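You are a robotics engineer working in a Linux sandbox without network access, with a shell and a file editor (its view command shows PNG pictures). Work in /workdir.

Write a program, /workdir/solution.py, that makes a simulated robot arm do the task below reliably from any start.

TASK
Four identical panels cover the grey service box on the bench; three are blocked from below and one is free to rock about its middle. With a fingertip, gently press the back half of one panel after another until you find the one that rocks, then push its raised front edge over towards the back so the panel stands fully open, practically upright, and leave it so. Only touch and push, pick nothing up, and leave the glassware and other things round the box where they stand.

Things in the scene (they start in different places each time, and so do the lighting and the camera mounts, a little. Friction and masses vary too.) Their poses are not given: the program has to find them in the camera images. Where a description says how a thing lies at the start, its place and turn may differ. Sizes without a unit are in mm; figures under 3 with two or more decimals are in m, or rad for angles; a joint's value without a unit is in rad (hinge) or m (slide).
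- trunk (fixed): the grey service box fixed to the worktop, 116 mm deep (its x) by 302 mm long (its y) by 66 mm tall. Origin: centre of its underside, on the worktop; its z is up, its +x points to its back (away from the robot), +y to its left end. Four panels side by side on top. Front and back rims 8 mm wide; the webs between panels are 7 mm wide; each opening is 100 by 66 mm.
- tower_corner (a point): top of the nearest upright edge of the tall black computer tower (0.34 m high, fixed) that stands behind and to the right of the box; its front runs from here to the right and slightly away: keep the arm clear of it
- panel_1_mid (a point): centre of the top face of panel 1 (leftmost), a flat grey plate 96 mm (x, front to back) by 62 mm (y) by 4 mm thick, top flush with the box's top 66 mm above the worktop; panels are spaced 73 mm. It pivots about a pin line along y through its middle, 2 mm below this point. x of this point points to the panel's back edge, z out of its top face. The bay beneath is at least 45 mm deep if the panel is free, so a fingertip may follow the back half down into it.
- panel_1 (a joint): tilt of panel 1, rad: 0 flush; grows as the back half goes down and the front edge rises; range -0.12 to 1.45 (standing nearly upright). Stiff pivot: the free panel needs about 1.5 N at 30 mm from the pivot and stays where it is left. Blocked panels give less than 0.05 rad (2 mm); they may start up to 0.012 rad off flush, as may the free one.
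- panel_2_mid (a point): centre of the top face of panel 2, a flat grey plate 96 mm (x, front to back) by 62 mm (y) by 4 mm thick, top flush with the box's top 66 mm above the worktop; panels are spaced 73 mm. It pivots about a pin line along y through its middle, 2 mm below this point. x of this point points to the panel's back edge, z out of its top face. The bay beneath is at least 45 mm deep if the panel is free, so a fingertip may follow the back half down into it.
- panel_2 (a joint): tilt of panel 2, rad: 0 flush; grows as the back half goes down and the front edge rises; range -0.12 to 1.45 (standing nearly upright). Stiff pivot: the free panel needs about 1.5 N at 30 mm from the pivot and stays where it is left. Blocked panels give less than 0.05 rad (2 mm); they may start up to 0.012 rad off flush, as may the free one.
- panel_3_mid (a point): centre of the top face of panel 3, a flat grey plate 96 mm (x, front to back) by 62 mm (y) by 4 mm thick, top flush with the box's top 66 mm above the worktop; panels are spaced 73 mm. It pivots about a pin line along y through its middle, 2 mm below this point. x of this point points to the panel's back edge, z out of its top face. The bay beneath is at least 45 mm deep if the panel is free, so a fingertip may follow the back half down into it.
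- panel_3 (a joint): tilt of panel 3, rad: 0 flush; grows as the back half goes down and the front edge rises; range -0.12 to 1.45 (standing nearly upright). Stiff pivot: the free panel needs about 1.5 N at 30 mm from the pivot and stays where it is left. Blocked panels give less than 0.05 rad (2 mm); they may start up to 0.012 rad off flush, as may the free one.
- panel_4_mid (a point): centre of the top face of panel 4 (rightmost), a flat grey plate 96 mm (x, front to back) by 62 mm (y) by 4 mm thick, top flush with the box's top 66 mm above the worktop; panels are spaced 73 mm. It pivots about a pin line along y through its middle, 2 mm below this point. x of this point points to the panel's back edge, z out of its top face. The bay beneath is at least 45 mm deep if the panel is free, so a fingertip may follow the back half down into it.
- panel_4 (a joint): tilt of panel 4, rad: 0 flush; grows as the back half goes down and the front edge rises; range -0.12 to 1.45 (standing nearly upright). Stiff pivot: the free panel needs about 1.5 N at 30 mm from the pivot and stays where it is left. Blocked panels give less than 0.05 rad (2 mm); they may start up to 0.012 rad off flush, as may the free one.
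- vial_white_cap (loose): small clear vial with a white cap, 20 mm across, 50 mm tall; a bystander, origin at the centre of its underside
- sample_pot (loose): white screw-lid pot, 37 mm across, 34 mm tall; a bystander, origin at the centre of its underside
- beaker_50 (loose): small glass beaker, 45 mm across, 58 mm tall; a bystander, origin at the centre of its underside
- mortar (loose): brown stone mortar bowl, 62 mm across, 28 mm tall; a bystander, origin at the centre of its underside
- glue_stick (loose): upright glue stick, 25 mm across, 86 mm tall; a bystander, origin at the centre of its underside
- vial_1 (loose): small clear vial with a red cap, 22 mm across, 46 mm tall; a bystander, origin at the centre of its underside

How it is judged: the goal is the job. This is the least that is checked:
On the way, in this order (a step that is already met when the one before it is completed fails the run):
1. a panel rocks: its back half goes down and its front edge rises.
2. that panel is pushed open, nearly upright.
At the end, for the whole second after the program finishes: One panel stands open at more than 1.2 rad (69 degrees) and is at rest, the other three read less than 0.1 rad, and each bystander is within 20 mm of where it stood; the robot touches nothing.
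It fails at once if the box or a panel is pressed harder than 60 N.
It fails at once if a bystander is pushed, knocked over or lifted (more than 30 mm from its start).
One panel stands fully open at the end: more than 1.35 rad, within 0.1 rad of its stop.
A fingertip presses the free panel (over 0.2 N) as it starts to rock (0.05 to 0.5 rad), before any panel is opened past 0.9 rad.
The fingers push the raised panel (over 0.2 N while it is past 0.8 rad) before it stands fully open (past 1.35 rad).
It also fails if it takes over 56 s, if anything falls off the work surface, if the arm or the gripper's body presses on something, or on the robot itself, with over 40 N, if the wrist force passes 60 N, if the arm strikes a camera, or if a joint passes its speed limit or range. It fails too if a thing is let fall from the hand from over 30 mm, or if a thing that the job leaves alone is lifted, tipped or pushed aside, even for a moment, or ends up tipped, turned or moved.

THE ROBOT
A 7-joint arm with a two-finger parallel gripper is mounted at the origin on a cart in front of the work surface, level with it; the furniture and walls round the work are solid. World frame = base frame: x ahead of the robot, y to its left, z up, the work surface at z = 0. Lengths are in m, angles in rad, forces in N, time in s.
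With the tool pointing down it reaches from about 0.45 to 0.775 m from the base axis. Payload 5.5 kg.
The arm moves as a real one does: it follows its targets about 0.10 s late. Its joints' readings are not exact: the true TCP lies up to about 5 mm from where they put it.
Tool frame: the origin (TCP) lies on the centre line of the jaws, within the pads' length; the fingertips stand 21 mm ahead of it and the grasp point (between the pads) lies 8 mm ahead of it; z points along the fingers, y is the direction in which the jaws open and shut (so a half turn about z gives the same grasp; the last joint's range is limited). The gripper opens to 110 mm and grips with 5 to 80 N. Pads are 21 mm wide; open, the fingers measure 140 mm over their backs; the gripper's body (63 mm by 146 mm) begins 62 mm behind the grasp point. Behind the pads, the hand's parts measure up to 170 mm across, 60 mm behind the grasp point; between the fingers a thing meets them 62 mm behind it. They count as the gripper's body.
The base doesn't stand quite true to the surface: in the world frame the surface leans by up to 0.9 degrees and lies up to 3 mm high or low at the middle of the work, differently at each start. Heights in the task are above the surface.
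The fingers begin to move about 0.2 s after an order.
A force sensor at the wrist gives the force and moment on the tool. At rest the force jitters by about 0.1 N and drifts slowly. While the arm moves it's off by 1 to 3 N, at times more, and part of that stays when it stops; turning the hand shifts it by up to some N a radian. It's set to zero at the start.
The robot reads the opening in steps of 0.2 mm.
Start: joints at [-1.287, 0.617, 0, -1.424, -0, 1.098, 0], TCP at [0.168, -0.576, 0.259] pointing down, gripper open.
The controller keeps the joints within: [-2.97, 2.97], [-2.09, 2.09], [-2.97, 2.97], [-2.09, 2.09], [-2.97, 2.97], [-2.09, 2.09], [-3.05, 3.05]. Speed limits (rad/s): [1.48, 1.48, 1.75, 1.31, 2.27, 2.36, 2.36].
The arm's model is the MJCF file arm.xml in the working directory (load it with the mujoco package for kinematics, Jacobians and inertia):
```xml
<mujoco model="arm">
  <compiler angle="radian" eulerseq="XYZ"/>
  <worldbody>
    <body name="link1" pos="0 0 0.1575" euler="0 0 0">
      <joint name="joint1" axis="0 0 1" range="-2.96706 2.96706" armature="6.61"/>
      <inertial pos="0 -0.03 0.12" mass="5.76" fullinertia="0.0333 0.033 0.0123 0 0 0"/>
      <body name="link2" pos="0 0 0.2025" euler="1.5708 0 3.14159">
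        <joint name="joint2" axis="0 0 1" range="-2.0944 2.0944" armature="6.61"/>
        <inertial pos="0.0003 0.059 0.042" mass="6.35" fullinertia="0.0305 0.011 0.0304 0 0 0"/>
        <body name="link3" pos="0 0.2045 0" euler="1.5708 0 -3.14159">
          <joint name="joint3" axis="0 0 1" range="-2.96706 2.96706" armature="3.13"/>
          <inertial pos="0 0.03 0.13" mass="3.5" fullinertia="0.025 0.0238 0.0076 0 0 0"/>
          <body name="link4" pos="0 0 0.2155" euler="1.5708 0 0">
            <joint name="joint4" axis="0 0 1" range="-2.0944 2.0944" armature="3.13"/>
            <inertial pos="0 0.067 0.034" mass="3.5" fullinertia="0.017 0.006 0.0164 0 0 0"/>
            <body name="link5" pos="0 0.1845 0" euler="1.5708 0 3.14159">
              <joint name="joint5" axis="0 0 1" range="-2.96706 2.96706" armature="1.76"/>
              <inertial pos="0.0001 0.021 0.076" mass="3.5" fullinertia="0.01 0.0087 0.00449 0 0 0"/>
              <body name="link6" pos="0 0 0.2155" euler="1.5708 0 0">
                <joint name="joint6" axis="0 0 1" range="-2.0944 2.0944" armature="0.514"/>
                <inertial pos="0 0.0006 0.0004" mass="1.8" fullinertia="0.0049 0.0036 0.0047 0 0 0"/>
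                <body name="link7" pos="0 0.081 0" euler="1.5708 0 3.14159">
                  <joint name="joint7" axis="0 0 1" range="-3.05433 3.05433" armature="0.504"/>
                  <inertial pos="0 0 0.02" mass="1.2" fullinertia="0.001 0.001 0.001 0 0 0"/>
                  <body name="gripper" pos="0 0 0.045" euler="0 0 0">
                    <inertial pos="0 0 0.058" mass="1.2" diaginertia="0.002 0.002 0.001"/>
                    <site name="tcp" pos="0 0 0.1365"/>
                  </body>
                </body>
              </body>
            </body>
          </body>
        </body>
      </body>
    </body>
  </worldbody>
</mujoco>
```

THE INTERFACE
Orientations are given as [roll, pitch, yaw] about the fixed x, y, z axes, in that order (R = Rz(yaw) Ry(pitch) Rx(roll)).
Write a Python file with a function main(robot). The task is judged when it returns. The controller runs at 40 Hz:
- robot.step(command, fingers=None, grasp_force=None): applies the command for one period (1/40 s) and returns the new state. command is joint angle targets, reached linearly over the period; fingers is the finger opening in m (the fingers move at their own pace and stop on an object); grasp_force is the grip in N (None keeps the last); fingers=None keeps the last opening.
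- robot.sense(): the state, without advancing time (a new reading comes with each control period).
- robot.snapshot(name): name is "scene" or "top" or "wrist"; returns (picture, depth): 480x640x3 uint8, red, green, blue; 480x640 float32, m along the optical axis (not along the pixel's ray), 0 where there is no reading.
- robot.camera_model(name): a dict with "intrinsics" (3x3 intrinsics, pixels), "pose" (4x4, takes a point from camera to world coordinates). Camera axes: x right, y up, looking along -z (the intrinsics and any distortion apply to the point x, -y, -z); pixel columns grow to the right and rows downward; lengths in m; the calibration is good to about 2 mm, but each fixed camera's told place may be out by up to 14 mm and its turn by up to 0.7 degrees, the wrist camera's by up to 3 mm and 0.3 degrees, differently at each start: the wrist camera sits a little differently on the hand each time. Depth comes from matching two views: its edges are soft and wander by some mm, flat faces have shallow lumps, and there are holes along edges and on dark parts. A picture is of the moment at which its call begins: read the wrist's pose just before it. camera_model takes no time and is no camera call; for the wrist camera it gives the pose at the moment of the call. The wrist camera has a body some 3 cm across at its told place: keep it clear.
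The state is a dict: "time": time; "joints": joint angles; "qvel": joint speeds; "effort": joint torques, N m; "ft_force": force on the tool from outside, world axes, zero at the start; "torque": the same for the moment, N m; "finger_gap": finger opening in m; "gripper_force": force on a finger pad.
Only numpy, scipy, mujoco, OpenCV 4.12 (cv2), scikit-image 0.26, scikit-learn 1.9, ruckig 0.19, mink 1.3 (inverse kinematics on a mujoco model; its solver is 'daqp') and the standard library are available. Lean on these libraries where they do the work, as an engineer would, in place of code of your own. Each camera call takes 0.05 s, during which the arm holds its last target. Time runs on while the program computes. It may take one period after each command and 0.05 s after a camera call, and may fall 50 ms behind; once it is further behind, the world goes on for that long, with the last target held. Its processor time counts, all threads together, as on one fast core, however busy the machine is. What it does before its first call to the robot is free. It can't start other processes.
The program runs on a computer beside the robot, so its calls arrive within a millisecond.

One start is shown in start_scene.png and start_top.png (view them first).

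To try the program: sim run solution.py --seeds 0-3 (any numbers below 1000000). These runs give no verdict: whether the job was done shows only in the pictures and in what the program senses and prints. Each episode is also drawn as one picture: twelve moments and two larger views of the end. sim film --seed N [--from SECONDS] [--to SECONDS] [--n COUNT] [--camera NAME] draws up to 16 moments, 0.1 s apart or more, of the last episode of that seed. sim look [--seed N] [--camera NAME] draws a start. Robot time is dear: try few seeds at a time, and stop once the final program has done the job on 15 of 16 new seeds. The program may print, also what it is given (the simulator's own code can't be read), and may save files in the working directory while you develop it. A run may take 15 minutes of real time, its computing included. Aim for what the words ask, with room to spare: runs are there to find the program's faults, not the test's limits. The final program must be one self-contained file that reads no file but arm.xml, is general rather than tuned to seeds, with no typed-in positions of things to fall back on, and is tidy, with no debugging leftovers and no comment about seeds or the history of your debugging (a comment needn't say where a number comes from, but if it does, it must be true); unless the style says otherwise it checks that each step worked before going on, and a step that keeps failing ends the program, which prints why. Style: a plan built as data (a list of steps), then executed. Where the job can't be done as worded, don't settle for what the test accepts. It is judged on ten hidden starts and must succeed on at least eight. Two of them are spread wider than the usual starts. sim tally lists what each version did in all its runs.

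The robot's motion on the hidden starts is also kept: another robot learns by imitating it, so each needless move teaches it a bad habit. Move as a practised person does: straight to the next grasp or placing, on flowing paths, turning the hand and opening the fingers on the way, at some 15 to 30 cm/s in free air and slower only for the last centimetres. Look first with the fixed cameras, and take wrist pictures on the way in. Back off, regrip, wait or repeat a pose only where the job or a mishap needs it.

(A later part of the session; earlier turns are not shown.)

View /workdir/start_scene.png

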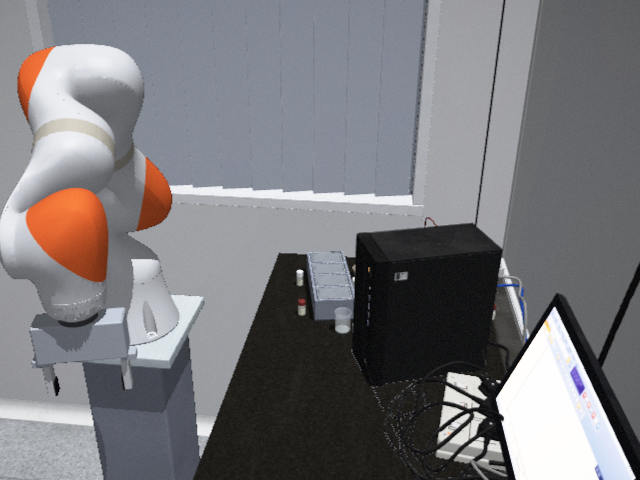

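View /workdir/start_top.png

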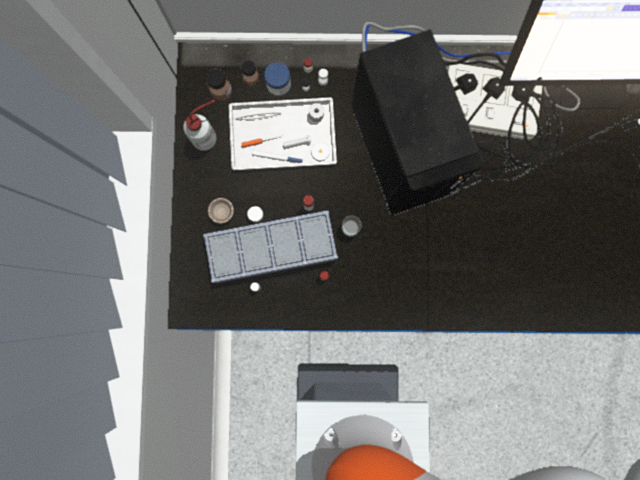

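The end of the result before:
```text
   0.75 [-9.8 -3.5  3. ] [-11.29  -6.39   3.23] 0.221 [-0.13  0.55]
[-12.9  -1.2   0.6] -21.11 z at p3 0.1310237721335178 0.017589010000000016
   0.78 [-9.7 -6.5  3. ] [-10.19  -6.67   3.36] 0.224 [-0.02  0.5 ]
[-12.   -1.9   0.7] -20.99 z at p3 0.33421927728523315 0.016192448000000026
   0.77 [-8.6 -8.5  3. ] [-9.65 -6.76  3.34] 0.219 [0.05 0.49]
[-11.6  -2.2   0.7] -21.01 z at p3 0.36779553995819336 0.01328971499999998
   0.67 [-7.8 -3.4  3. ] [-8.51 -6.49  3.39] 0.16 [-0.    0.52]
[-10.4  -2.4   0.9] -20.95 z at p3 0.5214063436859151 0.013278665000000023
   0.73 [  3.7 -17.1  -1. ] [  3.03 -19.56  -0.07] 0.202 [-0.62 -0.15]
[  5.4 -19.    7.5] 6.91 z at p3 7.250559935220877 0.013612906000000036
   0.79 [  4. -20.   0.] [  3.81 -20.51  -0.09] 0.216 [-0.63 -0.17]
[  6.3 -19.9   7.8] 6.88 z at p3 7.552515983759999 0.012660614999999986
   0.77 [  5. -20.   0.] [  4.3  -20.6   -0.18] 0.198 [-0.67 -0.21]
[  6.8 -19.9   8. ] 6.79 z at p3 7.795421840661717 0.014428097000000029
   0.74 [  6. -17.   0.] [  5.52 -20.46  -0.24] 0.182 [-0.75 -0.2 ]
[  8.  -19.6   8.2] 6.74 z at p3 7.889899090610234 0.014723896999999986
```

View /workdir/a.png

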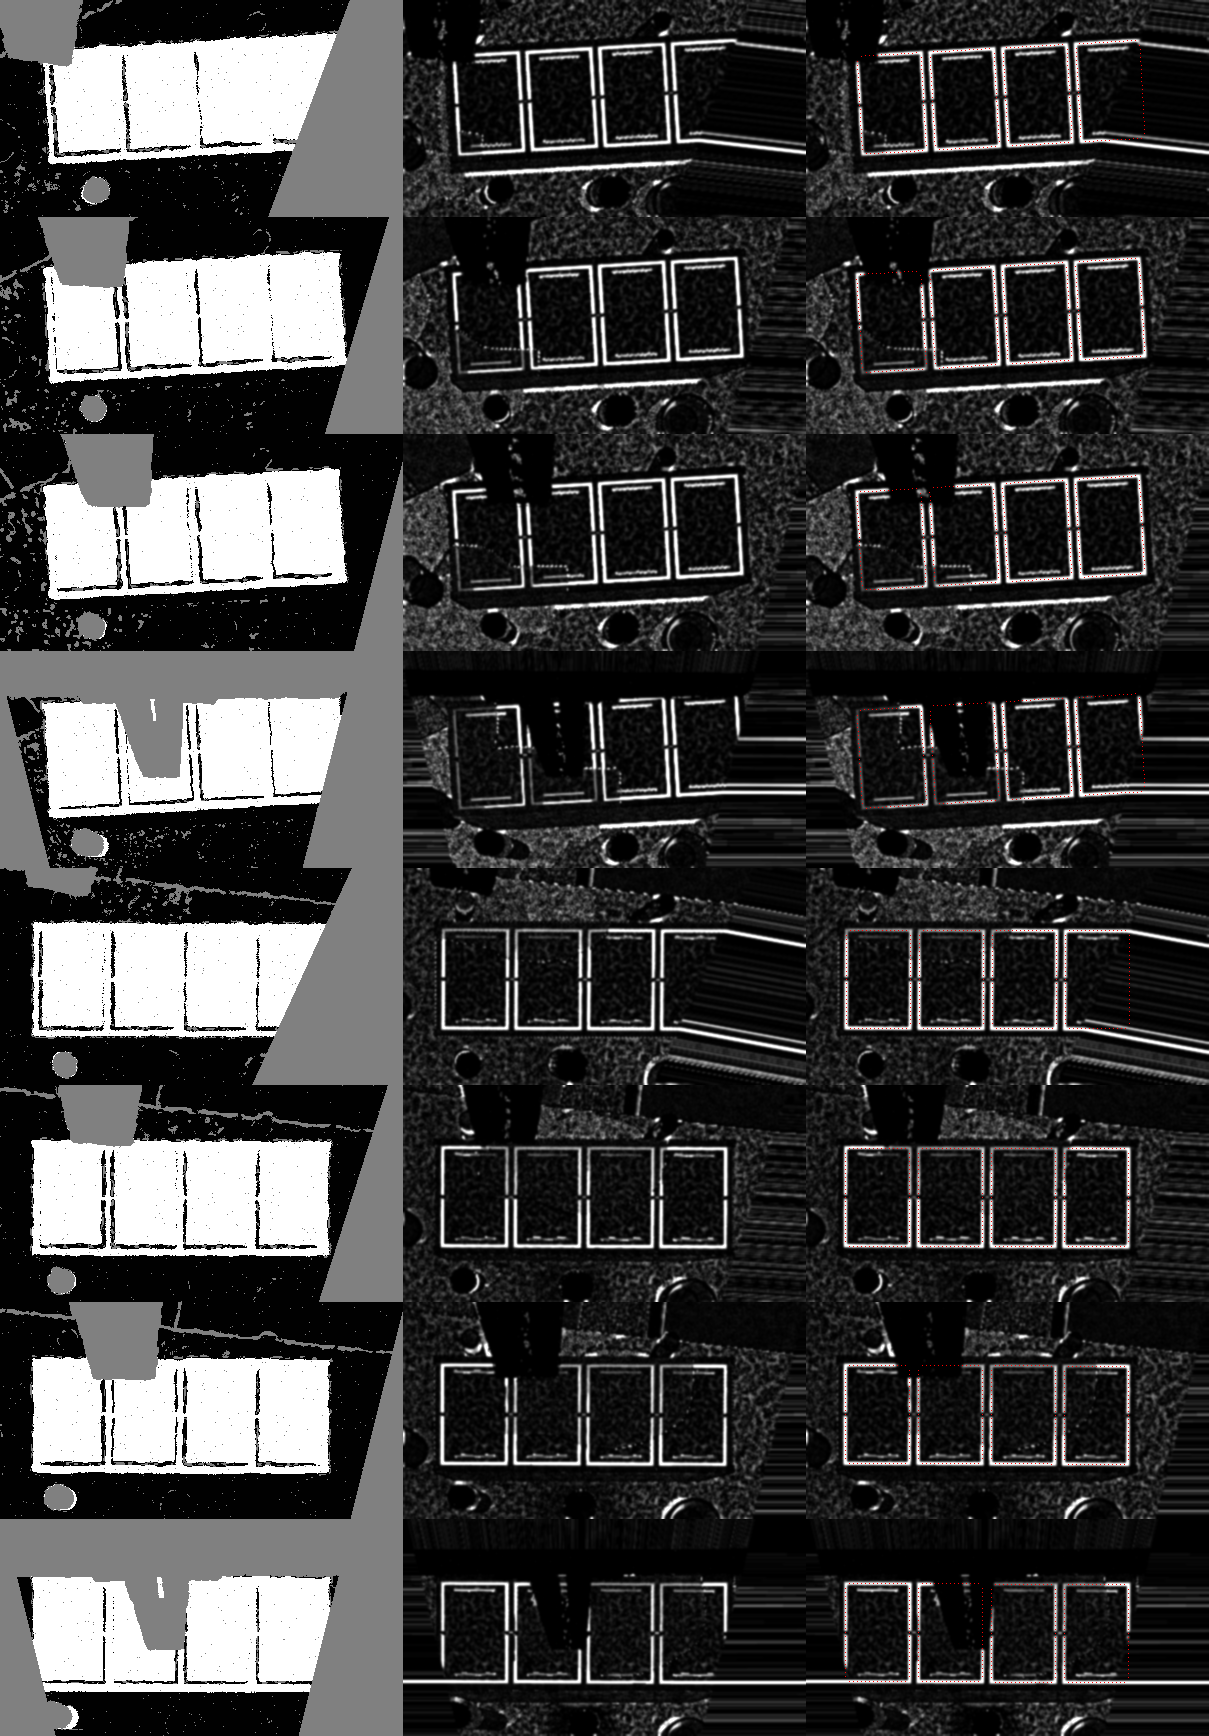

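```bash
cd /workdir; cat > solution.py <<'E'
"""Find the one panel of the service box that rocks, and push it upright.

The top camera finds the box and whatever tall stands near it; one wrist picture on
the way in fixes the box's pose. The shut fingers then press the back half of each
panel, right to left, until one gives way, and push its raised edge over to the stop.

A hand pose is [x, y, z, yaw, roll, pitch], with x, y, z the middle of the fingertips.
The box frame lies at the centre of the box's top: x to its back, y to its left end.
"""
from dataclasses import dataclass
from itertools import product
from typing import Callable

import cv2
import mink
import mujoco
import numpy as np
from scipy.interpolate import BSpline
from scipy.ndimage import map_coordinates
from scipy.optimize import minimize
from scipy.spatial import cKDTree
from scipy.spatial.transform import Rotation

cv2.setNumThreads(1)

# The box (m, rad).
BOX_SIZE = np.array([0.116, 0.302])
BOX_HEIGHT = 0.066
PANEL_Y = {n: (2.5 - n) * 0.073 for n in (1, 2, 3, 4)}
PANEL_HALF = np.array([0.048, 0.031, 0.002])
PANEL_STOP = 1.45

# The robot (s, m).
DT = 1 / 40
LAG = 0.1
TCP_TO_TIP = 0.021
WRIST_TO_TIP = 0.2835
SHOULDER = np.array([0.0, 0.0, 0.36])
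MIN_FOLD = 0.428  # shoulder to wrist, with the elbow a little short of its limit
TIP_CORNERS = np.array(list(product((-0.0105, 0.0105), (-0.0155, 0.0155), (0.0,))))
# Spheres round the camera, the gripper's body and the wrist: tool axes from the tip, radius.
HAND_SPHERES = np.array(
    [(-0.084, 0.0105, -0.138, 0.022), (0.0, 0.0, -WRIST_TO_TIP, 0.08)]
    + [(x, y, z, 0.005) for x, y, z in product((-0.03, 0.03), (-0.07, 0.07), (-0.075, -0.15))])

# Motion (m, s, rad, N).
TRAVEL_SPEED = 0.29
WORK_SPEED = 0.18
CONTACT_SPEED = 0.05
CREEP_SPEED = 0.003  # the arm is stiff: a firm touch stays gentle only at this pace
RECOIL_SPEED = 0.07
ACCELERATION = 0.7
LANDING_RATE = 8.0  # speed allowed per metre still to go
WANTED_CLEARANCE = 0.025
PRESS_X = 0.030
ROCK_ANGLE = 0.8
TOUCH_FORCE = 1.2
STOP_FORCE = 3.0
BUMP_FORCE = 18.0
UP = np.array([0.0, 0.0, 1.0, 0.0, 0.0, 0.0])


class StepFailed(Exception):
    """A step's check did not pass."""


# ---------------------------------------------------------------- geometry

def frame(origin, yaw, slope):
    """Frame on a plane of the given slope (dz/dx, dz/dy), its x axis heading along yaw."""
    z = np.r_[-np.asarray(slope), 1.0]
    z /= np.linalg.norm(z)
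    y = np.cross(z, [np.cos(yaw), np.sin(yaw), 0.0])
    y /= np.linalg.norm(y)
    return np.vstack([np.c_[np.cross(y, z), y, z, origin], [0, 0, 0, 1]])


def heading(T):
    return np.arctan2(T[1, 0], T[0, 0])


def transform(T, points):
    return np.asarray(points) @ T[:3, :3].T + T[:3, 3]


def turn_2d(degrees):
    c, s = np.cos(np.radians(degrees)), np.sin(np.radians(degrees))
    return np.array([[c, -s], [s, c]])


def tool_rotation(pose):
    """Tool axes for a hand pose; near the base the hand leans as far as the elbow needs."""
    upright = Rotation.from_euler("xz", [pose[4], pose[3]]).as_matrix()
    arm = pose[:3] - SHOULDER
    ahead, above = arm @ upright[:, 0], arm @ upright[:, 2]
    short = (MIN_FOLD ** 2 - arm @ arm - WRIST_TO_TIP ** 2) / (2 * WRIST_TO_TIP)
    needed = np.arcsin(np.clip(short / np.hypot(ahead, above), -1, 1)) - np.arctan2(above, ahead)
    pitch = 0.02 * np.logaddexp(pose[5] / 0.02, needed / 0.02)  # a smooth maximum
    return upright @ Rotation.from_rotvec([0.0, pitch + np.pi, 0.0]).as_matrix()


def raised_edge(tilt):
    """(x, z) in the box frame of the lower front edge of a tilted panel."""
    length, _, thick = PANEL_HALF
    c, s = np.cos(tilt), np.sin(tilt)
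    return -length * c - thick * s, length * s - thick * c - thick


# ---------------------------------------------------------------- vision

def point_cloud(camera, depth, stride):
    """World points of a depth image, NaN where it has no reading."""
    K = camera["intrinsics"]
    v, u = np.mgrid[0:depth.shape[0]:stride, 0:depth.shape[1]:stride]
    d = depth[::stride, ::stride]
    local = np.stack([(u - K[0, 2]) / K[0, 0] * d, (K[1, 2] - v) / K[1, 1] * d, -d], axis=-1)
    points = transform(camera["pose"], local)
    points[d <= 0] = np.nan
    return points


def fit_level_plane(points, bands):
    """Fit z = a x + b y + c to the points, trimming them to ever narrower bands."""
    if len(points) < 200:
        raise StepFailed("too few depth readings to fit a surface")
    plane = np.array([0.0, 0.0, np.median(points[:, 2])])
    A = np.c_[points[:, :2], np.ones(len(points))]
    for band in bands:
        near = np.abs(A @ plane - points[:, 2]) < band
        plane = np.linalg.lstsq(A[near], points[near, 2], rcond=None)[0]
    return plane


def survey_bench(camera, depth):
    """Rough box frame, and plan-view points of all that is tall enough to meet the hand."""
    points = point_cloud(camera, depth, 2)
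    in_reach = (points[..., 0] > 0.25) & (np.hypot(points[..., 0], points[..., 1]) < 0.9)
    bench = fit_level_plane(points[in_reach & (np.abs(points[..., 2]) < 0.04)], (0.02, 0.01, 0.005))
    height = points[..., 2] - points[..., :2] @ bench[:2] - bench[2]

    level = in_reach & (np.abs(height - BOX_HEIGHT) < 0.018)
    mask = cv2.morphologyEx(level.astype(np.uint8), cv2.MORPH_CLOSE, np.ones((3, 3)))
    mask = cv2.morphologyEx(mask, cv2.MORPH_OPEN, cv2.getStructuringElement(cv2.MORPH_ELLIPSE, (15, 15)))
    count, labels = cv2.connectedComponents(mask)
    candidates = []
    for label in range(1, count):
        top = points[(labels == label) & level][:, :2]
        axes = np.linalg.eigh(np.cov(top.T))[1]  # short axis first
        low, high = np.percentile(top @ axes, [0.3, 99.7], axis=0)
        misfit = np.abs(high - low - BOX_SIZE).max()
        candidates.append((misfit, axes @ (low + high) / 2, np.arctan(axes[1, 0] / axes[0, 0])))
    misfit, centre, yaw = min(candidates, key=lambda c: c[0], default=(np.inf, None, None))
    if misfit > 0.04:
        raise StepFailed("nothing of the box's size shows in the top picture")
    box = frame(np.r_[centre, centre @ bench[:2] + bench[2] + BOX_HEIGHT], yaw, bench[:2])

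    tall = (in_reach & (height > BOX_HEIGHT + 0.05)).astype(np.uint8)
    tall = cv2.morphologyEx(tall, cv2.MORPH_OPEN, np.ones((2, 2)), anchor=(0, 0)) & tall
    return box, points[tall > 0][:, :2]


def gap_pattern():
    """Points (mm, box frame) along the dark gaps round the four panels."""
    ring = list(product(range(-44, 45, 4), (-32, 32))) + list(product((-49, 49), range(-28, 29, 4)))
    return np.concatenate([np.array(ring) + [0, 1000 * y] for y in PANEL_Y.values()])


def refine_box(box, camera, picture, depth):
    """Box frame from a wrist picture: its outline in depth first, then the gaps in colour."""
    points = point_cloud(camera, depth, 4).reshape(-1, 3)
    local = transform(np.linalg.inv(box), points)
    on_top = (np.abs(local) < np.r_[BOX_SIZE / 2 - 0.01, 0.03]).all(axis=1)
    plane = fit_level_plane(points[on_top], (0.008, 0.004, 0.002))
    box = frame(np.r_[box[:2, 3], box[:2, 3] @ plane[:2] + plane[2]], heading(box), plane[:2])

    # Resample both images on the plane of the top, one pixel to the millimetre.
    search = 50
    half = np.round(BOX_SIZE * 500).astype(int) + search
    grid = np.mgrid[-half[0]:half[0] + 1, -half[1]:half[1] + 1, 0:1][..., 0].transpose(1, 2, 0) / 1000
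    seen_from = transform(np.linalg.inv(camera["pose"]) @ box, grid).astype(np.float32)
    K, distance = camera["intrinsics"].astype(np.float32), -seen_from[..., 2]
    u = K[0, 2] + K[0, 0] * seen_from[..., 0] / distance
    v = K[1, 2] - K[1, 1] * seen_from[..., 1] / distance
    beyond = cv2.remap(depth, u, v, cv2.INTER_NEAREST) - distance
    plateau = (np.abs(beyond) < 0.005).astype(np.float32) - (beyond > 0.005)
    visible = cv2.dilate((plateau > 0).astype(np.uint8), np.ones((9, 9)))
    grey = cv2.remap(cv2.cvtColor(picture, cv2.COLOR_RGB2GRAY), u, v, cv2.INTER_LINEAR)
    lines = cv2.morphologyEx(np.log(grey.astype(np.float32) + 10), cv2.MORPH_BLACKHAT, np.ones((5, 5)))
    lines = cv2.GaussianBlur(np.minimum(lines, 0.3) * visible, (0, 0), 1.0)

    outlines = []
    window = tuple(slice(h - search, h + search + 1) for h in half)
    for turn in np.arange(-6.0, 6.1, 1.0):
        warp = cv2.getRotationMatrix2D((float(half[1]), float(half[0])), -turn, 1.0)
        turned = cv2.warpAffine(plateau, warp, plateau.shape[::-1])
        cover = cv2.boxFilter(turned, -1, tuple(2 * (half[::-1] - search) + 1))[window]
        shift = np.array(np.unravel_index(cover.argmax(), cover.shape)) - search
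        outlines.append((cover.max(), np.r_[turn_2d(turn) @ shift, turn]))
    rough = max(outlines, key=lambda o: o[0])[1]

    pattern = gap_pattern()

    def on_pattern(image, fit):
        return map_coordinates(image, (pattern @ turn_2d(fit[2]).T + fit[:2] + half).T, order=1)

    def mismatch(fit):
        return -on_pattern(lines, fit).mean()

    nudges = product(range(-4, 5, 2), range(-6, 7, 2), (-1, 0, 1))
    start = min((rough + nudge for nudge in nudges), key=mismatch)
    simplex = start + np.vstack([np.zeros(3), np.diag([1.0, 1.0, 0.5])])
    fit = minimize(mismatch, start, method="Nelder-Mead",
                   options={"initial_simplex": simplex, "xatol": 0.1, "fatol": 1e-3}).x
    in_view = on_pattern(visible, fit) > 0
    if in_view.mean() < 0.3 or (on_pattern(lines, fit)[in_view] > 0.06).mean() < 0.7:
        raise StepFailed("the panels' outlines do not show in the wrist picture")
    return frame(transform(box, np.r_[fit[:2] / 1000, 0.0]), heading(box) + np.radians(fit[2]), plane[:2])


def panel_tilt(box, panel, camera, depth, tool):
    """Tilt of a panel's top face in a wrist depth image; tool is the fingertips' frame."""
    points = point_cloud(camera, depth, 2).reshape(-1, 3)
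    local = transform(np.linalg.inv(box), points) - [0.0, PANEL_Y[panel], -PANEL_HALF[2]]
    from_tip = transform(np.linalg.inv(tool), points)
    on_fingers = (from_tip[:, 2] < 0.005) & (np.abs(from_tip[:, :2]) < [0.016, 0.024]).all(axis=1)
    in_sweep = (np.abs(local[:, 1]) < 0.024) & (np.hypot(local[:, 0], local[:, 2]) < 0.043)
    side = local[in_sweep & ~on_fingers][:, [0, 2]]

    tilts = np.arange(-0.1, 1.7, 0.05)
    offsets = side @ np.array([np.sin(tilts), np.cos(tilts)]) - PANEL_HALF[2]
    near = np.abs(offsets[:, (np.abs(offsets) < 0.005).sum(axis=0).argmax()]) < 0.007
    for band in (0.004, 0.002, 0.002):
        if near.sum() < 60:
            raise StepFailed(f"panel {panel} does not show in the wrist picture")
        normal = np.linalg.eigh(np.cov(side[near].T))[1][:, 0]
        near = np.abs((side - side[near].mean(axis=0)) @ normal) < band
    return (np.arctan2(normal[0], normal[1]) + np.pi / 4) % np.pi - np.pi / 4


# ---------------------------------------------------------------- motion

def timed_path(points, speeds, start_speed, end_speed):
    """One pose per control period along the B-spline with these control points and speed caps."""
    degree = min(3, len(points) - 1)
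    knots = np.r_[np.zeros(degree), np.linspace(0, 1, len(points) - degree + 1), np.ones(degree)]
    curve = BSpline(knots, np.c_[points, speeds], degree)((1 - np.cos(np.linspace(0, np.pi, 300))) / 2)
    poses, speed = curve[:, :6], curve[:, 6]
    moves = np.diff(poses, axis=0) * [1, 1, 1, 0.1, 0.1, 0.1]
    lengths = np.linalg.norm(moves, axis=1) + 1e-12
    bend = np.linalg.norm(np.diff(moves / lengths[:, None], axis=0), axis=1) / lengths[1:]
    speed[1:-1] = np.minimum(speed[1:-1], np.sqrt(ACCELERATION / (bend + 1e-6)))
    to_go = np.r_[np.cumsum(lengths[::-1])[::-1], 0.0]
    speed = np.minimum(speed, max(end_speed, 0.01 * (end_speed == 0)) + LANDING_RATE * to_go)
    speed[0], speed[-1] = start_speed, end_speed
    for i in range(1, len(speed)):
        speed[i] = min(speed[i], np.sqrt(speed[i - 1] ** 2 + 2 * ACCELERATION * lengths[i - 1]))
    for i in range(len(speed) - 2, -1, -1):
        speed[i] = min(speed[i], np.sqrt(speed[i + 1] ** 2 + 2 * ACCELERATION * lengths[i]))
    times = np.r_[0.0, np.cumsum(2 * lengths / (speed[:-1] + speed[1:]))]
    ticks = np.linspace(0, times[-1], max(1, round(times[-1] / DT)) + 1)[1:]
    return np.stack([np.interp(ticks, times, column) for column in poses.T], axis=1)


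class Arm:
    """Moves the shut fingertips along poses, minding the force at the wrist."""

    def __init__(self, robot):
        model = mujoco.MjModel.from_xml_path("arm.xml")
        self.commanded, self.measured = mink.Configuration(model), mink.Configuration(model)
        self.tool_task = mink.FrameTask("tcp", "site", position_cost=1.0, orientation_cost=0.3)
        self.elbow_task = mink.PostureTask(model, cost=[0, 0, 0.05, 0, 0, 0, 0])
        self.elbow_task.set_target(np.zeros(model.nq))
        self.limits = [mink.ConfigurationLimit(model, min_distance_from_limits=0.02)]
        self.robot = robot
        self.state = robot.sense()
        self.commanded.update(self.state["joints"])
        tool = self.tool_frame()
        self.pose = np.r_[tool[:3, 3], heading(-tool), 0.0, 0.0]
        self.velocity = np.zeros(6)

    def tool_frame(self):
        """Tool axes at the fingertips, from the joint readings."""
        self.measured.update(self.robot.sense()["joints"])
        T = self.measured.get_transform_frame_to_world("tcp", "site").as_matrix()
        T[:3, 3] += TCP_TO_TIP * T[:3, 2]
        return T

    def look(self, name):
        camera = self.robot.camera_model(name)
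        return (camera, *self.robot.snapshot(name))

    def command(self, pose):
        R = tool_rotation(pose)
        self.tool_task.set_target(mink.SE3.from_rotation_and_translation(
            mink.SO3.from_matrix(R), pose[:3] - TCP_TO_TIP * R[:, 2]))
        for _ in range(2):
            rate = mink.solve_ik(self.commanded, [self.tool_task, self.elbow_task], DT, "daqp",
                                 damping=1e-8, limits=self.limits)
            self.commanded.integrate_inplace(rate, DT)
        self.velocity, self.pose = (pose - self.pose) / DT, pose
        self.state = self.robot.step(self.commanded.q, fingers=0.0, grasp_force=20.0)

    def glide(self, route, end_speed=0.0, break_off=0.0):
        """Flow on from the present motion along a route of (control pose, speed cap).

        With break_off, return still moving once that close to the route's end.
        """
        speed = np.linalg.norm(self.velocity[:3])
        lead = [self.pose]
        if speed > 0.02:
            lead.append(self.pose + self.velocity * 0.2)
        points, speeds = zip(*([(pose, route[0][1]) for pose in lead] + route))
        path = timed_path(np.array(points), speeds, speed, end_speed)
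        for i, pose in enumerate(path):
            self.command(pose)
            force = np.linalg.norm(self.state["ft_force"])
            if force > BUMP_FORCE:
                for earlier in path[max(0, i - 14):max(1, i - 4)][::-1]:
                    self.command(earlier)
                self.velocity = np.zeros(6)
                raise StepFailed(f"the hand met {force:.0f} N where the way should be easy")
            if np.linalg.norm(pose[:3] - path[-1, :3]) < break_off:
                return
        if end_speed == 0:
            self.velocity = np.zeros(6)

    def creep(self, direction, distance):
        """Creep along a direction, yielding the way made and the rise of the force against it."""
        start, forces = self.pose, []
        for tick in range(1, round(distance / CREEP_SPEED / DT) + 1):
            self.command(start + np.r_[direction, 0, 0, 0] * CREEP_SPEED * DT * tick)
            forces.append(-self.state["ft_force"] @ direction)
            rest = np.median(forces[:7]) if tick > 7 else min(forces)
            yield CREEP_SPEED * (DT * tick - LAG), forces[-1] - rest

    def recoil(self, direction):
        """Take the load off at once."""
        for _ in range(4):
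            self.command(self.pose + np.r_[direction, 0, 0, 0] * RECOIL_SPEED * DT)


# ---------------------------------------------------------------- the job

class Job:
    """What is known of the scene, and the actions that the plan's steps call."""

    def __init__(self, arm):
        self.arm = arm
        self.box = None
        self.obstacles = None
        self.height_doubt = 0.005  # how far the box's top may lie from where it is thought to
        self.free_panel = None
        self.tilt = 0.0

    def pose(self, x, y, z, lean=(0.0, 0.0)):
        """Hand pose with the fingertips at a point of the box frame."""
        return np.r_[transform(self.box, [x, y, z]), heading(self.box), lean]

    def tool_in_box(self, pose):
        return self.box[:3, :3].T @ tool_rotation(pose)

    def clear_lean(self, x, y, z):
        """The least (roll, pitch) that keeps the hand clear of tall things at this point."""
        def clearance(lean):
            pose = self.pose(x, y, z, lean)
            centres = pose[:3] + HAND_SPHERES[:, :3] @ tool_rotation(pose).T
            return (self.obstacles.query(centres[:, :2])[0] - HAND_SPHERES[:, 3]).min()

        leans = np.radians(list(product(range(-15, 16, 5), range(-15, 1, 5))))
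        best, best_room = None, -np.inf
        for lean in sorted(leans, key=np.linalg.norm):
            room = clearance(lean)
            if room > best_room + 0.002:
                best, best_room = lean, room
            if best_room >= WANTED_CLEARANCE:
                break
        if best_room < 0:
            raise StepFailed("there is no room for the hand beside the box")
        return best

    def pressing_pose(self, panel, tilt=0.0):
        """Pose in which the fingertips rest on the back half of a panel at this tilt."""
        y = PANEL_Y[panel]
        lean = self.clear_lean(PRESS_X, y, 0.0)
        R = self.tool_in_box(self.pose(PRESS_X, y, 0.0, lean))
        x, y = np.array([PRESS_X, y]) + 0.01 * R[:2, 2]  # centres a leaning finger in the opening
        corners = TIP_CORNERS @ R.T
        face = PANEL_HALF[2] * (1 / np.cos(tilt) - 1) - (x + corners[:, 0]) * np.tan(tilt)
        return self.pose(x, y, (face - corners[:, 2]).max(), lean)

    def pushing_pose(self, tilt, overlap, lean, gap=0.0):
        """Pose in which the fingers' side, overlap above their tips, meets the raised edge."""
        edge_x, edge_z = raised_edge(tilt)
        y = PANEL_Y[self.free_panel]
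        R = self.tool_in_box(self.pose(edge_x - 0.01, y, edge_z - overlap, lean))
        corners = TIP_CORNERS @ R.T
        z = max(edge_z - overlap - corners[:, 2].max(), 0.006 - corners[:, 2].min())
        contact = corners - (edge_z - z) * R[:, 2]
        return self.pose(edge_x - gap - contact[:, 0].max(), y, z, lean)

    def measure_tilt(self, panel):
        tool = self.arm.tool_frame()
        camera, _, depth = self.arm.look("wrist")
        self.tilt = panel_tilt(self.box, panel, camera, depth, tool)

    def rise_clear(self):
        """Lift the fingertips above anything on the box, if they are not there already."""
        if self.box is not None:
            rise = self.box[2, 3] + 0.065 - self.arm.pose[2]
            if rise > 0.001:
                self.arm.glide([(self.arm.pose + rise * UP, WORK_SPEED)])

    def find_box(self, attempt):
        camera, _, depth = self.arm.look("top")
        self.box, tall = survey_bench(camera, depth)
        self.obstacles = cKDTree(tall)

    def fly_in(self, attempt, panel):
        """Head for the first panel and fix the box's pose from a wrist picture on the way."""
        if attempt == 0:
            goal = self.pressing_pose(panel)
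            above = goal + 0.16 * UP
            before = above + (self.arm.pose - above) * [0.3, 0.3, 0.3, 0.1, 0.0, 0.0]
            self.arm.glide([(before, TRAVEL_SPEED), (above, TRAVEL_SPEED), (goal, CONTACT_SPEED)],
                           break_off=0.125)
        else:
            self.arm.glide([(self.pose(0.0, 0.04 * (attempt - 2), 0.14), WORK_SPEED)])
        box = refine_box(self.box, *self.arm.look("wrist"))
        self.obstacles = cKDTree(self.obstacles.data + (box - self.box)[:2, 3])
        self.box = box

    def press(self, attempt, panel, firmness):
        """Press a panel's back half: back off if it is blocked, follow it down if it rocks."""
        arm, normal = self.arm, self.box[:3, 2]
        hover = self.pressing_pose(panel) + self.height_doubt * UP
        drop = np.clip((arm.pose[2] - hover[2]) * 0.6, 0.02, 0.06)
        arm.glide([(hover + drop * UP, WORK_SPEED), (hover, WORK_SPEED)], end_speed=CREEP_SPEED)

        give = 0.0028  # more than a blocked panel has
        touched_at, blocked = None, False
        for way, force in arm.creep(-normal, 2 * self.height_doubt + give + 0.001):
            if force > TOUCH_FORCE and touched_at is None:
                touched_at = way
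            elif force < TOUCH_FORCE / 2:
                touched_at = None
            blocked = force > firmness
            if blocked or (touched_at is not None and way - touched_at > give):
                break
        if blocked:
            arm.recoil(normal)
        if touched_at is not None and self.tilt < 0.1:
            self.box[:3, 3] += (self.height_doubt - touched_at) * normal
            self.height_doubt = 0.0018
        if blocked:
            print(f"panel {panel} is blocked")
            return

        down = self.pressing_pose(panel, ROCK_ANGLE + 0.1 * attempt)
        arm.glide([(down, CONTACT_SPEED)])
        over = self.pose(-0.04, PANEL_Y[panel], 0.062, self.clear_lean(-0.04, PANEL_Y[panel], 0.03))
        arm.glide([(down + 0.06 * UP, WORK_SPEED), (over, WORK_SPEED)],
                  end_speed=WORK_SPEED, break_off=0.04)
        self.measure_tilt(panel)
        if self.tilt < 0.55:
            raise StepFailed(f"panel {panel} gave way but rose to only {self.tilt:.2f} rad")
        print(f"panel {panel} rocks and stands at {self.tilt:.2f} rad")
        self.free_panel = panel

    def confirm_found(self, attempt):
        if self.free_panel is None:
            raise StepFailed("none of the four panels gave way")

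    def push_open(self, attempt):
        """Come down before the raised edge, carry it over to its stop, withdraw and look."""
        arm, backwards = self.arm, self.box[:3, 0]
        lean = self.clear_lean(-0.02, PANEL_Y[self.free_panel], 0.03)
        doubt = 0.005
        last = PANEL_STOP - doubt / PANEL_HALF[0]
        first = min(self.tilt, last) - 0.17
        # The fingers rise a little faster than the edge, so that friction helps it round.
        arc = [self.pushing_pose(tilt, overlap, lean)
               for tilt, overlap in zip(np.linspace(first, last, 7), np.linspace(0.019, 0.011, 7))]
        before = self.pushing_pose(first, 0.019, lean, gap=0.006)
        above = before + (self.box[2, 3] + 0.068 - before[2]) * UP
        arm.glide([(above, WORK_SPEED), ((above + before) / 2, WORK_SPEED), (before, CONTACT_SPEED)]
                  + [(pose, CONTACT_SPEED) for pose in arc], end_speed=CREEP_SPEED)

        at_stop = any(force > STOP_FORCE for _, force in arm.creep(backwards, 2 * doubt + 0.003))
        arm.recoil(-backwards)
        away = arm.pose - 0.012 * np.r_[backwards, 0, 0, 0] + 0.035 * UP
        arm.glide([(away, WORK_SPEED)])
        self.measure_tilt(self.free_panel)
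        if not at_stop or self.tilt < 1.3:
            raise StepFailed(f"the panel stands at {self.tilt:.2f} rad and is not at its stop")
        print(f"panel {self.free_panel} stands open at its stop, seen at {self.tilt:.2f} rad")


@dataclass(frozen=True)
class Step:
    name: str
    action: Callable
    args: tuple = ()
    tries: int = 3
    needed: Callable = lambda job: True


def build_plan():
    order = (4, 3, 2, 1)  # the arm arrives from the right
    presses = [Step(f"press panel {panel} with {firmness:.0f} N", Job.press, (panel, firmness),
                    needed=lambda job: job.free_panel is None)
               for firmness, panels in ((5.0, order), (10.0, order[::-1])) for panel in panels]
    return [
        Step("find the box", Job.find_box),
        Step("fly in and look", Job.fly_in, (order[0],)),
        *presses,
        Step("confirm that a panel rocked", Job.confirm_found, tries=1),
        Step("push the panel open", Job.push_open),
    ]


def execute(plan, job):
    for step in plan:
        if not step.needed(job):
            continue
        for attempt in range(step.tries):
            try:
                if attempt > 0:
                    job.rise_clear()
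                step.action(job, attempt, *step.args)
                break
            except StepFailed as failure:
                print(f"{step.name}: {failure}")
        else:
            print(f"giving up: '{step.name}' failed {step.tries} time(s)")
            return
    print("done")


def main(robot):
    execute(build_plan(), Job(Arm(robot)))
E
cat > dbg_tail.py <<'E'

import pickle
_main=main
def main(robot):
    log=[];shots=[];marks=[]
    oc,ol=Arm.command,Arm.look
    def command(s,p):
        oc(s,p);log.append(np.r_[s.state['time'],p,s.state['ft_force'],s.state['joints']])
    def look(s,n):
        t=s.tool_frame();r=ol(s,n);shots.append((n,t,None if job.box is None else job.box.copy())+r);return r
    Arm.command,Arm.look=command,look
    cr=Arm.creep
    def creep(s,d,dist):
        m=[];marks.append((s.state['time'],d.copy(),m))
        for w,f in cr(s,d,dist):
            m.append((w,f));yield w,f
    Arm.creep=creep
    job=Job(Arm(robot))
    try: execute(build_plan(),job)
    finally:
        L=np.array(log);key=int(shots[0][3]['pose'][0,3]*1e6)
        pickle.dump((L,shots,marks,job.box),open('/workdir/runs/%d.pkl'%key,'wb'))
        print('key',key,'box',job.box[:3,3].round(3),np.degrees(heading(job.box)).round(1),'leans',np.degrees(np.abs(L[:,5:7]).max(0)).round(),'gaps',[(round(a,2),round(b,3)) for a,b in zip(L[:-1,0].tolist(),np.diff(L[:,0]).tolist()) if b>.03])
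        for t,d,m in marks:
            m=np.array(m);k=(L[:,0]>t)&(L[:,0]<t+len(m)*DT+.3);F=-L[k,7:10]@d
            print(' t %.1f'%t,'touch %.1f end %.1f'%(1e3*m[np.argmax(m[:,1]>1.2),0],1e3*m[-1,0]),'peak %.1f'%(F.max()-np.median(F[:7])),m[-12:,1].round(1))
E
mkdir -p runs; cat > off.py <<'E'
from solution import *
import pickle,glob,time
for f in sorted(glob.glob('g_*.pkl')):
    m,im,d=pickle.load(open(f,'rb'))['top']
    t=time.process_time();box,tall=survey_bench(m,d);print(f,box[:3,3].round(3),np.degrees(heading(box)),len(tall),time.process_time()-t)
    j=Job(None);j.box=box;j.obstacles=cKDTree(tall)
    for n in (4,3,2,1):
        p=j.pose(.03,PANEL_Y[n],0);c=p[:3]+HAND_SPHERES[:,:3]@tool_rotation(p).T
        print(n,np.degrees(j.clear_lean(.03,PANEL_Y[n],0)),(j.obstacles.query(c[:,:2])[0]-HAND_SPHERES[:,3]).round(3))
for f in sorted(glob.glob('e_*.pkl')):
    shots,L,o,yaw=pickle.load(open(f,'rb'));box,_=survey_bench(shots[0][0],shots[0][2])
    for s in shots[1:4]:
        t=time.process_time();b=refine_box(box,*s);print(b[:3,3].round(4),np.degrees(heading(b)),time.process_time()-t)
    if len(shots)>6:
        T=np.eye(4);T[:3,3]=L[-1,4:7];T[:3,:3]=tool_rotation(np.r_[L[-1,4:7],yaw,0,0])
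        print([panel_tilt(b,n,shots[6][0],shots[6][2],T) for n in (2,3,4)])
E
OMP_NUM_THREADS=1 python off.py
```

```text
g_393166.pkl [0.461 0.18  0.073] -8.880399365206154 14230 0.012551505000000018
4 [0. 0.] [0.126 0.114 0.125 0.125 0.221 0.221 0.181 0.181 0.259 0.259]
3 [0. 0.] [0.19  0.166 0.169 0.169 0.253 0.253 0.214 0.214 0.244 0.244]
2 [0. 0.] [0.232 0.172 0.226 0.226 0.18  0.18  0.263 0.263 0.174 0.174]
1 [0. 0.] [0.163 0.099 0.247 0.247 0.108 0.108 0.239 0.239 0.104 0.104]
g_397652.pkl [0.48  0.256 0.079] 15.653963076532545 12998 0.009161470999999977
4 [0. 0.] [0.217 0.156 0.159 0.159 0.237 0.237 0.167 0.167 0.25  0.25 ]
3 [0. 0.] [0.189 0.166 0.232 0.232 0.167 0.167 0.238 0.238 0.18  0.18 ]
2 [0. 0.] [0.121 0.095 0.231 0.231 0.095 0.095 0.245 0.245 0.108 0.108]
1 [5. 0.] [0.052 0.024 0.161 0.161 0.024 0.024 0.174 0.174 0.039 0.039]
g_418957.pkl [0.488 0.085 0.071] -23.08281661926349 13500 0.008581210000000006
4 [0. 0.] [0.04  0.066 0.134 0.134 0.123 0.123 0.188 0.188 0.179 0.179]
3 [0. 0.] [0.067 0.077 0.111 0.111 0.164 0.164 0.171 0.171 0.211 0.211]
2 [0. 0.] [0.12  0.113 0.125 0.125 0.217 0.217 0.181 0.181 0.258 0.258]
1 [0. 0.] [0.176 0.165 0.168 0.168 0.237 0.237 0.214 0.214 0.219 0.219]
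g_427171.pkl [0.445 0.135 0.062] 6.808308874921319 12336 0.00816807899999994
4 [0. 0.] [0.081 0.056 0.066 0.066 0.172 0.172 0.124 0.124 0.203 0.203]
3 [0. 0.] [0.15  0.113 0.113 0.113 0.24  0.24  0.156 0.156 0.264 0.264]
2 [0. 0.] [0.222 0.178 0.177 0.177 0.242 0.242 0.207 0.207 0.246 0.246]
1 [0. 0.] [0.206 0.168 0.246 0.246 0.17  0.17  0.269 0.269 0.173 0.173]
[0.4758 0.0839 0.0719] -21.033501006816746 0.019741492999999943
[0.4768 0.0832 0.072 ] -21.022473899308483 0.01886664199999999
[0.4771 0.0829 0.072 ] -21.010350161758172 0.018065751000000074
[np.float64(0.0038876099402185282), np.float64(0.767856622244977), np.float64(0.00750738065547063)]
[0.4504 0.1166 0.0691] 6.7901259180499425 0.016743658999999966
[0.4507 0.1156 0.0694] 6.778112110119079 0.0165170899999999
[0.4516 0.1157 0.0696] 6.779278880959067 0.016538359000000002
```

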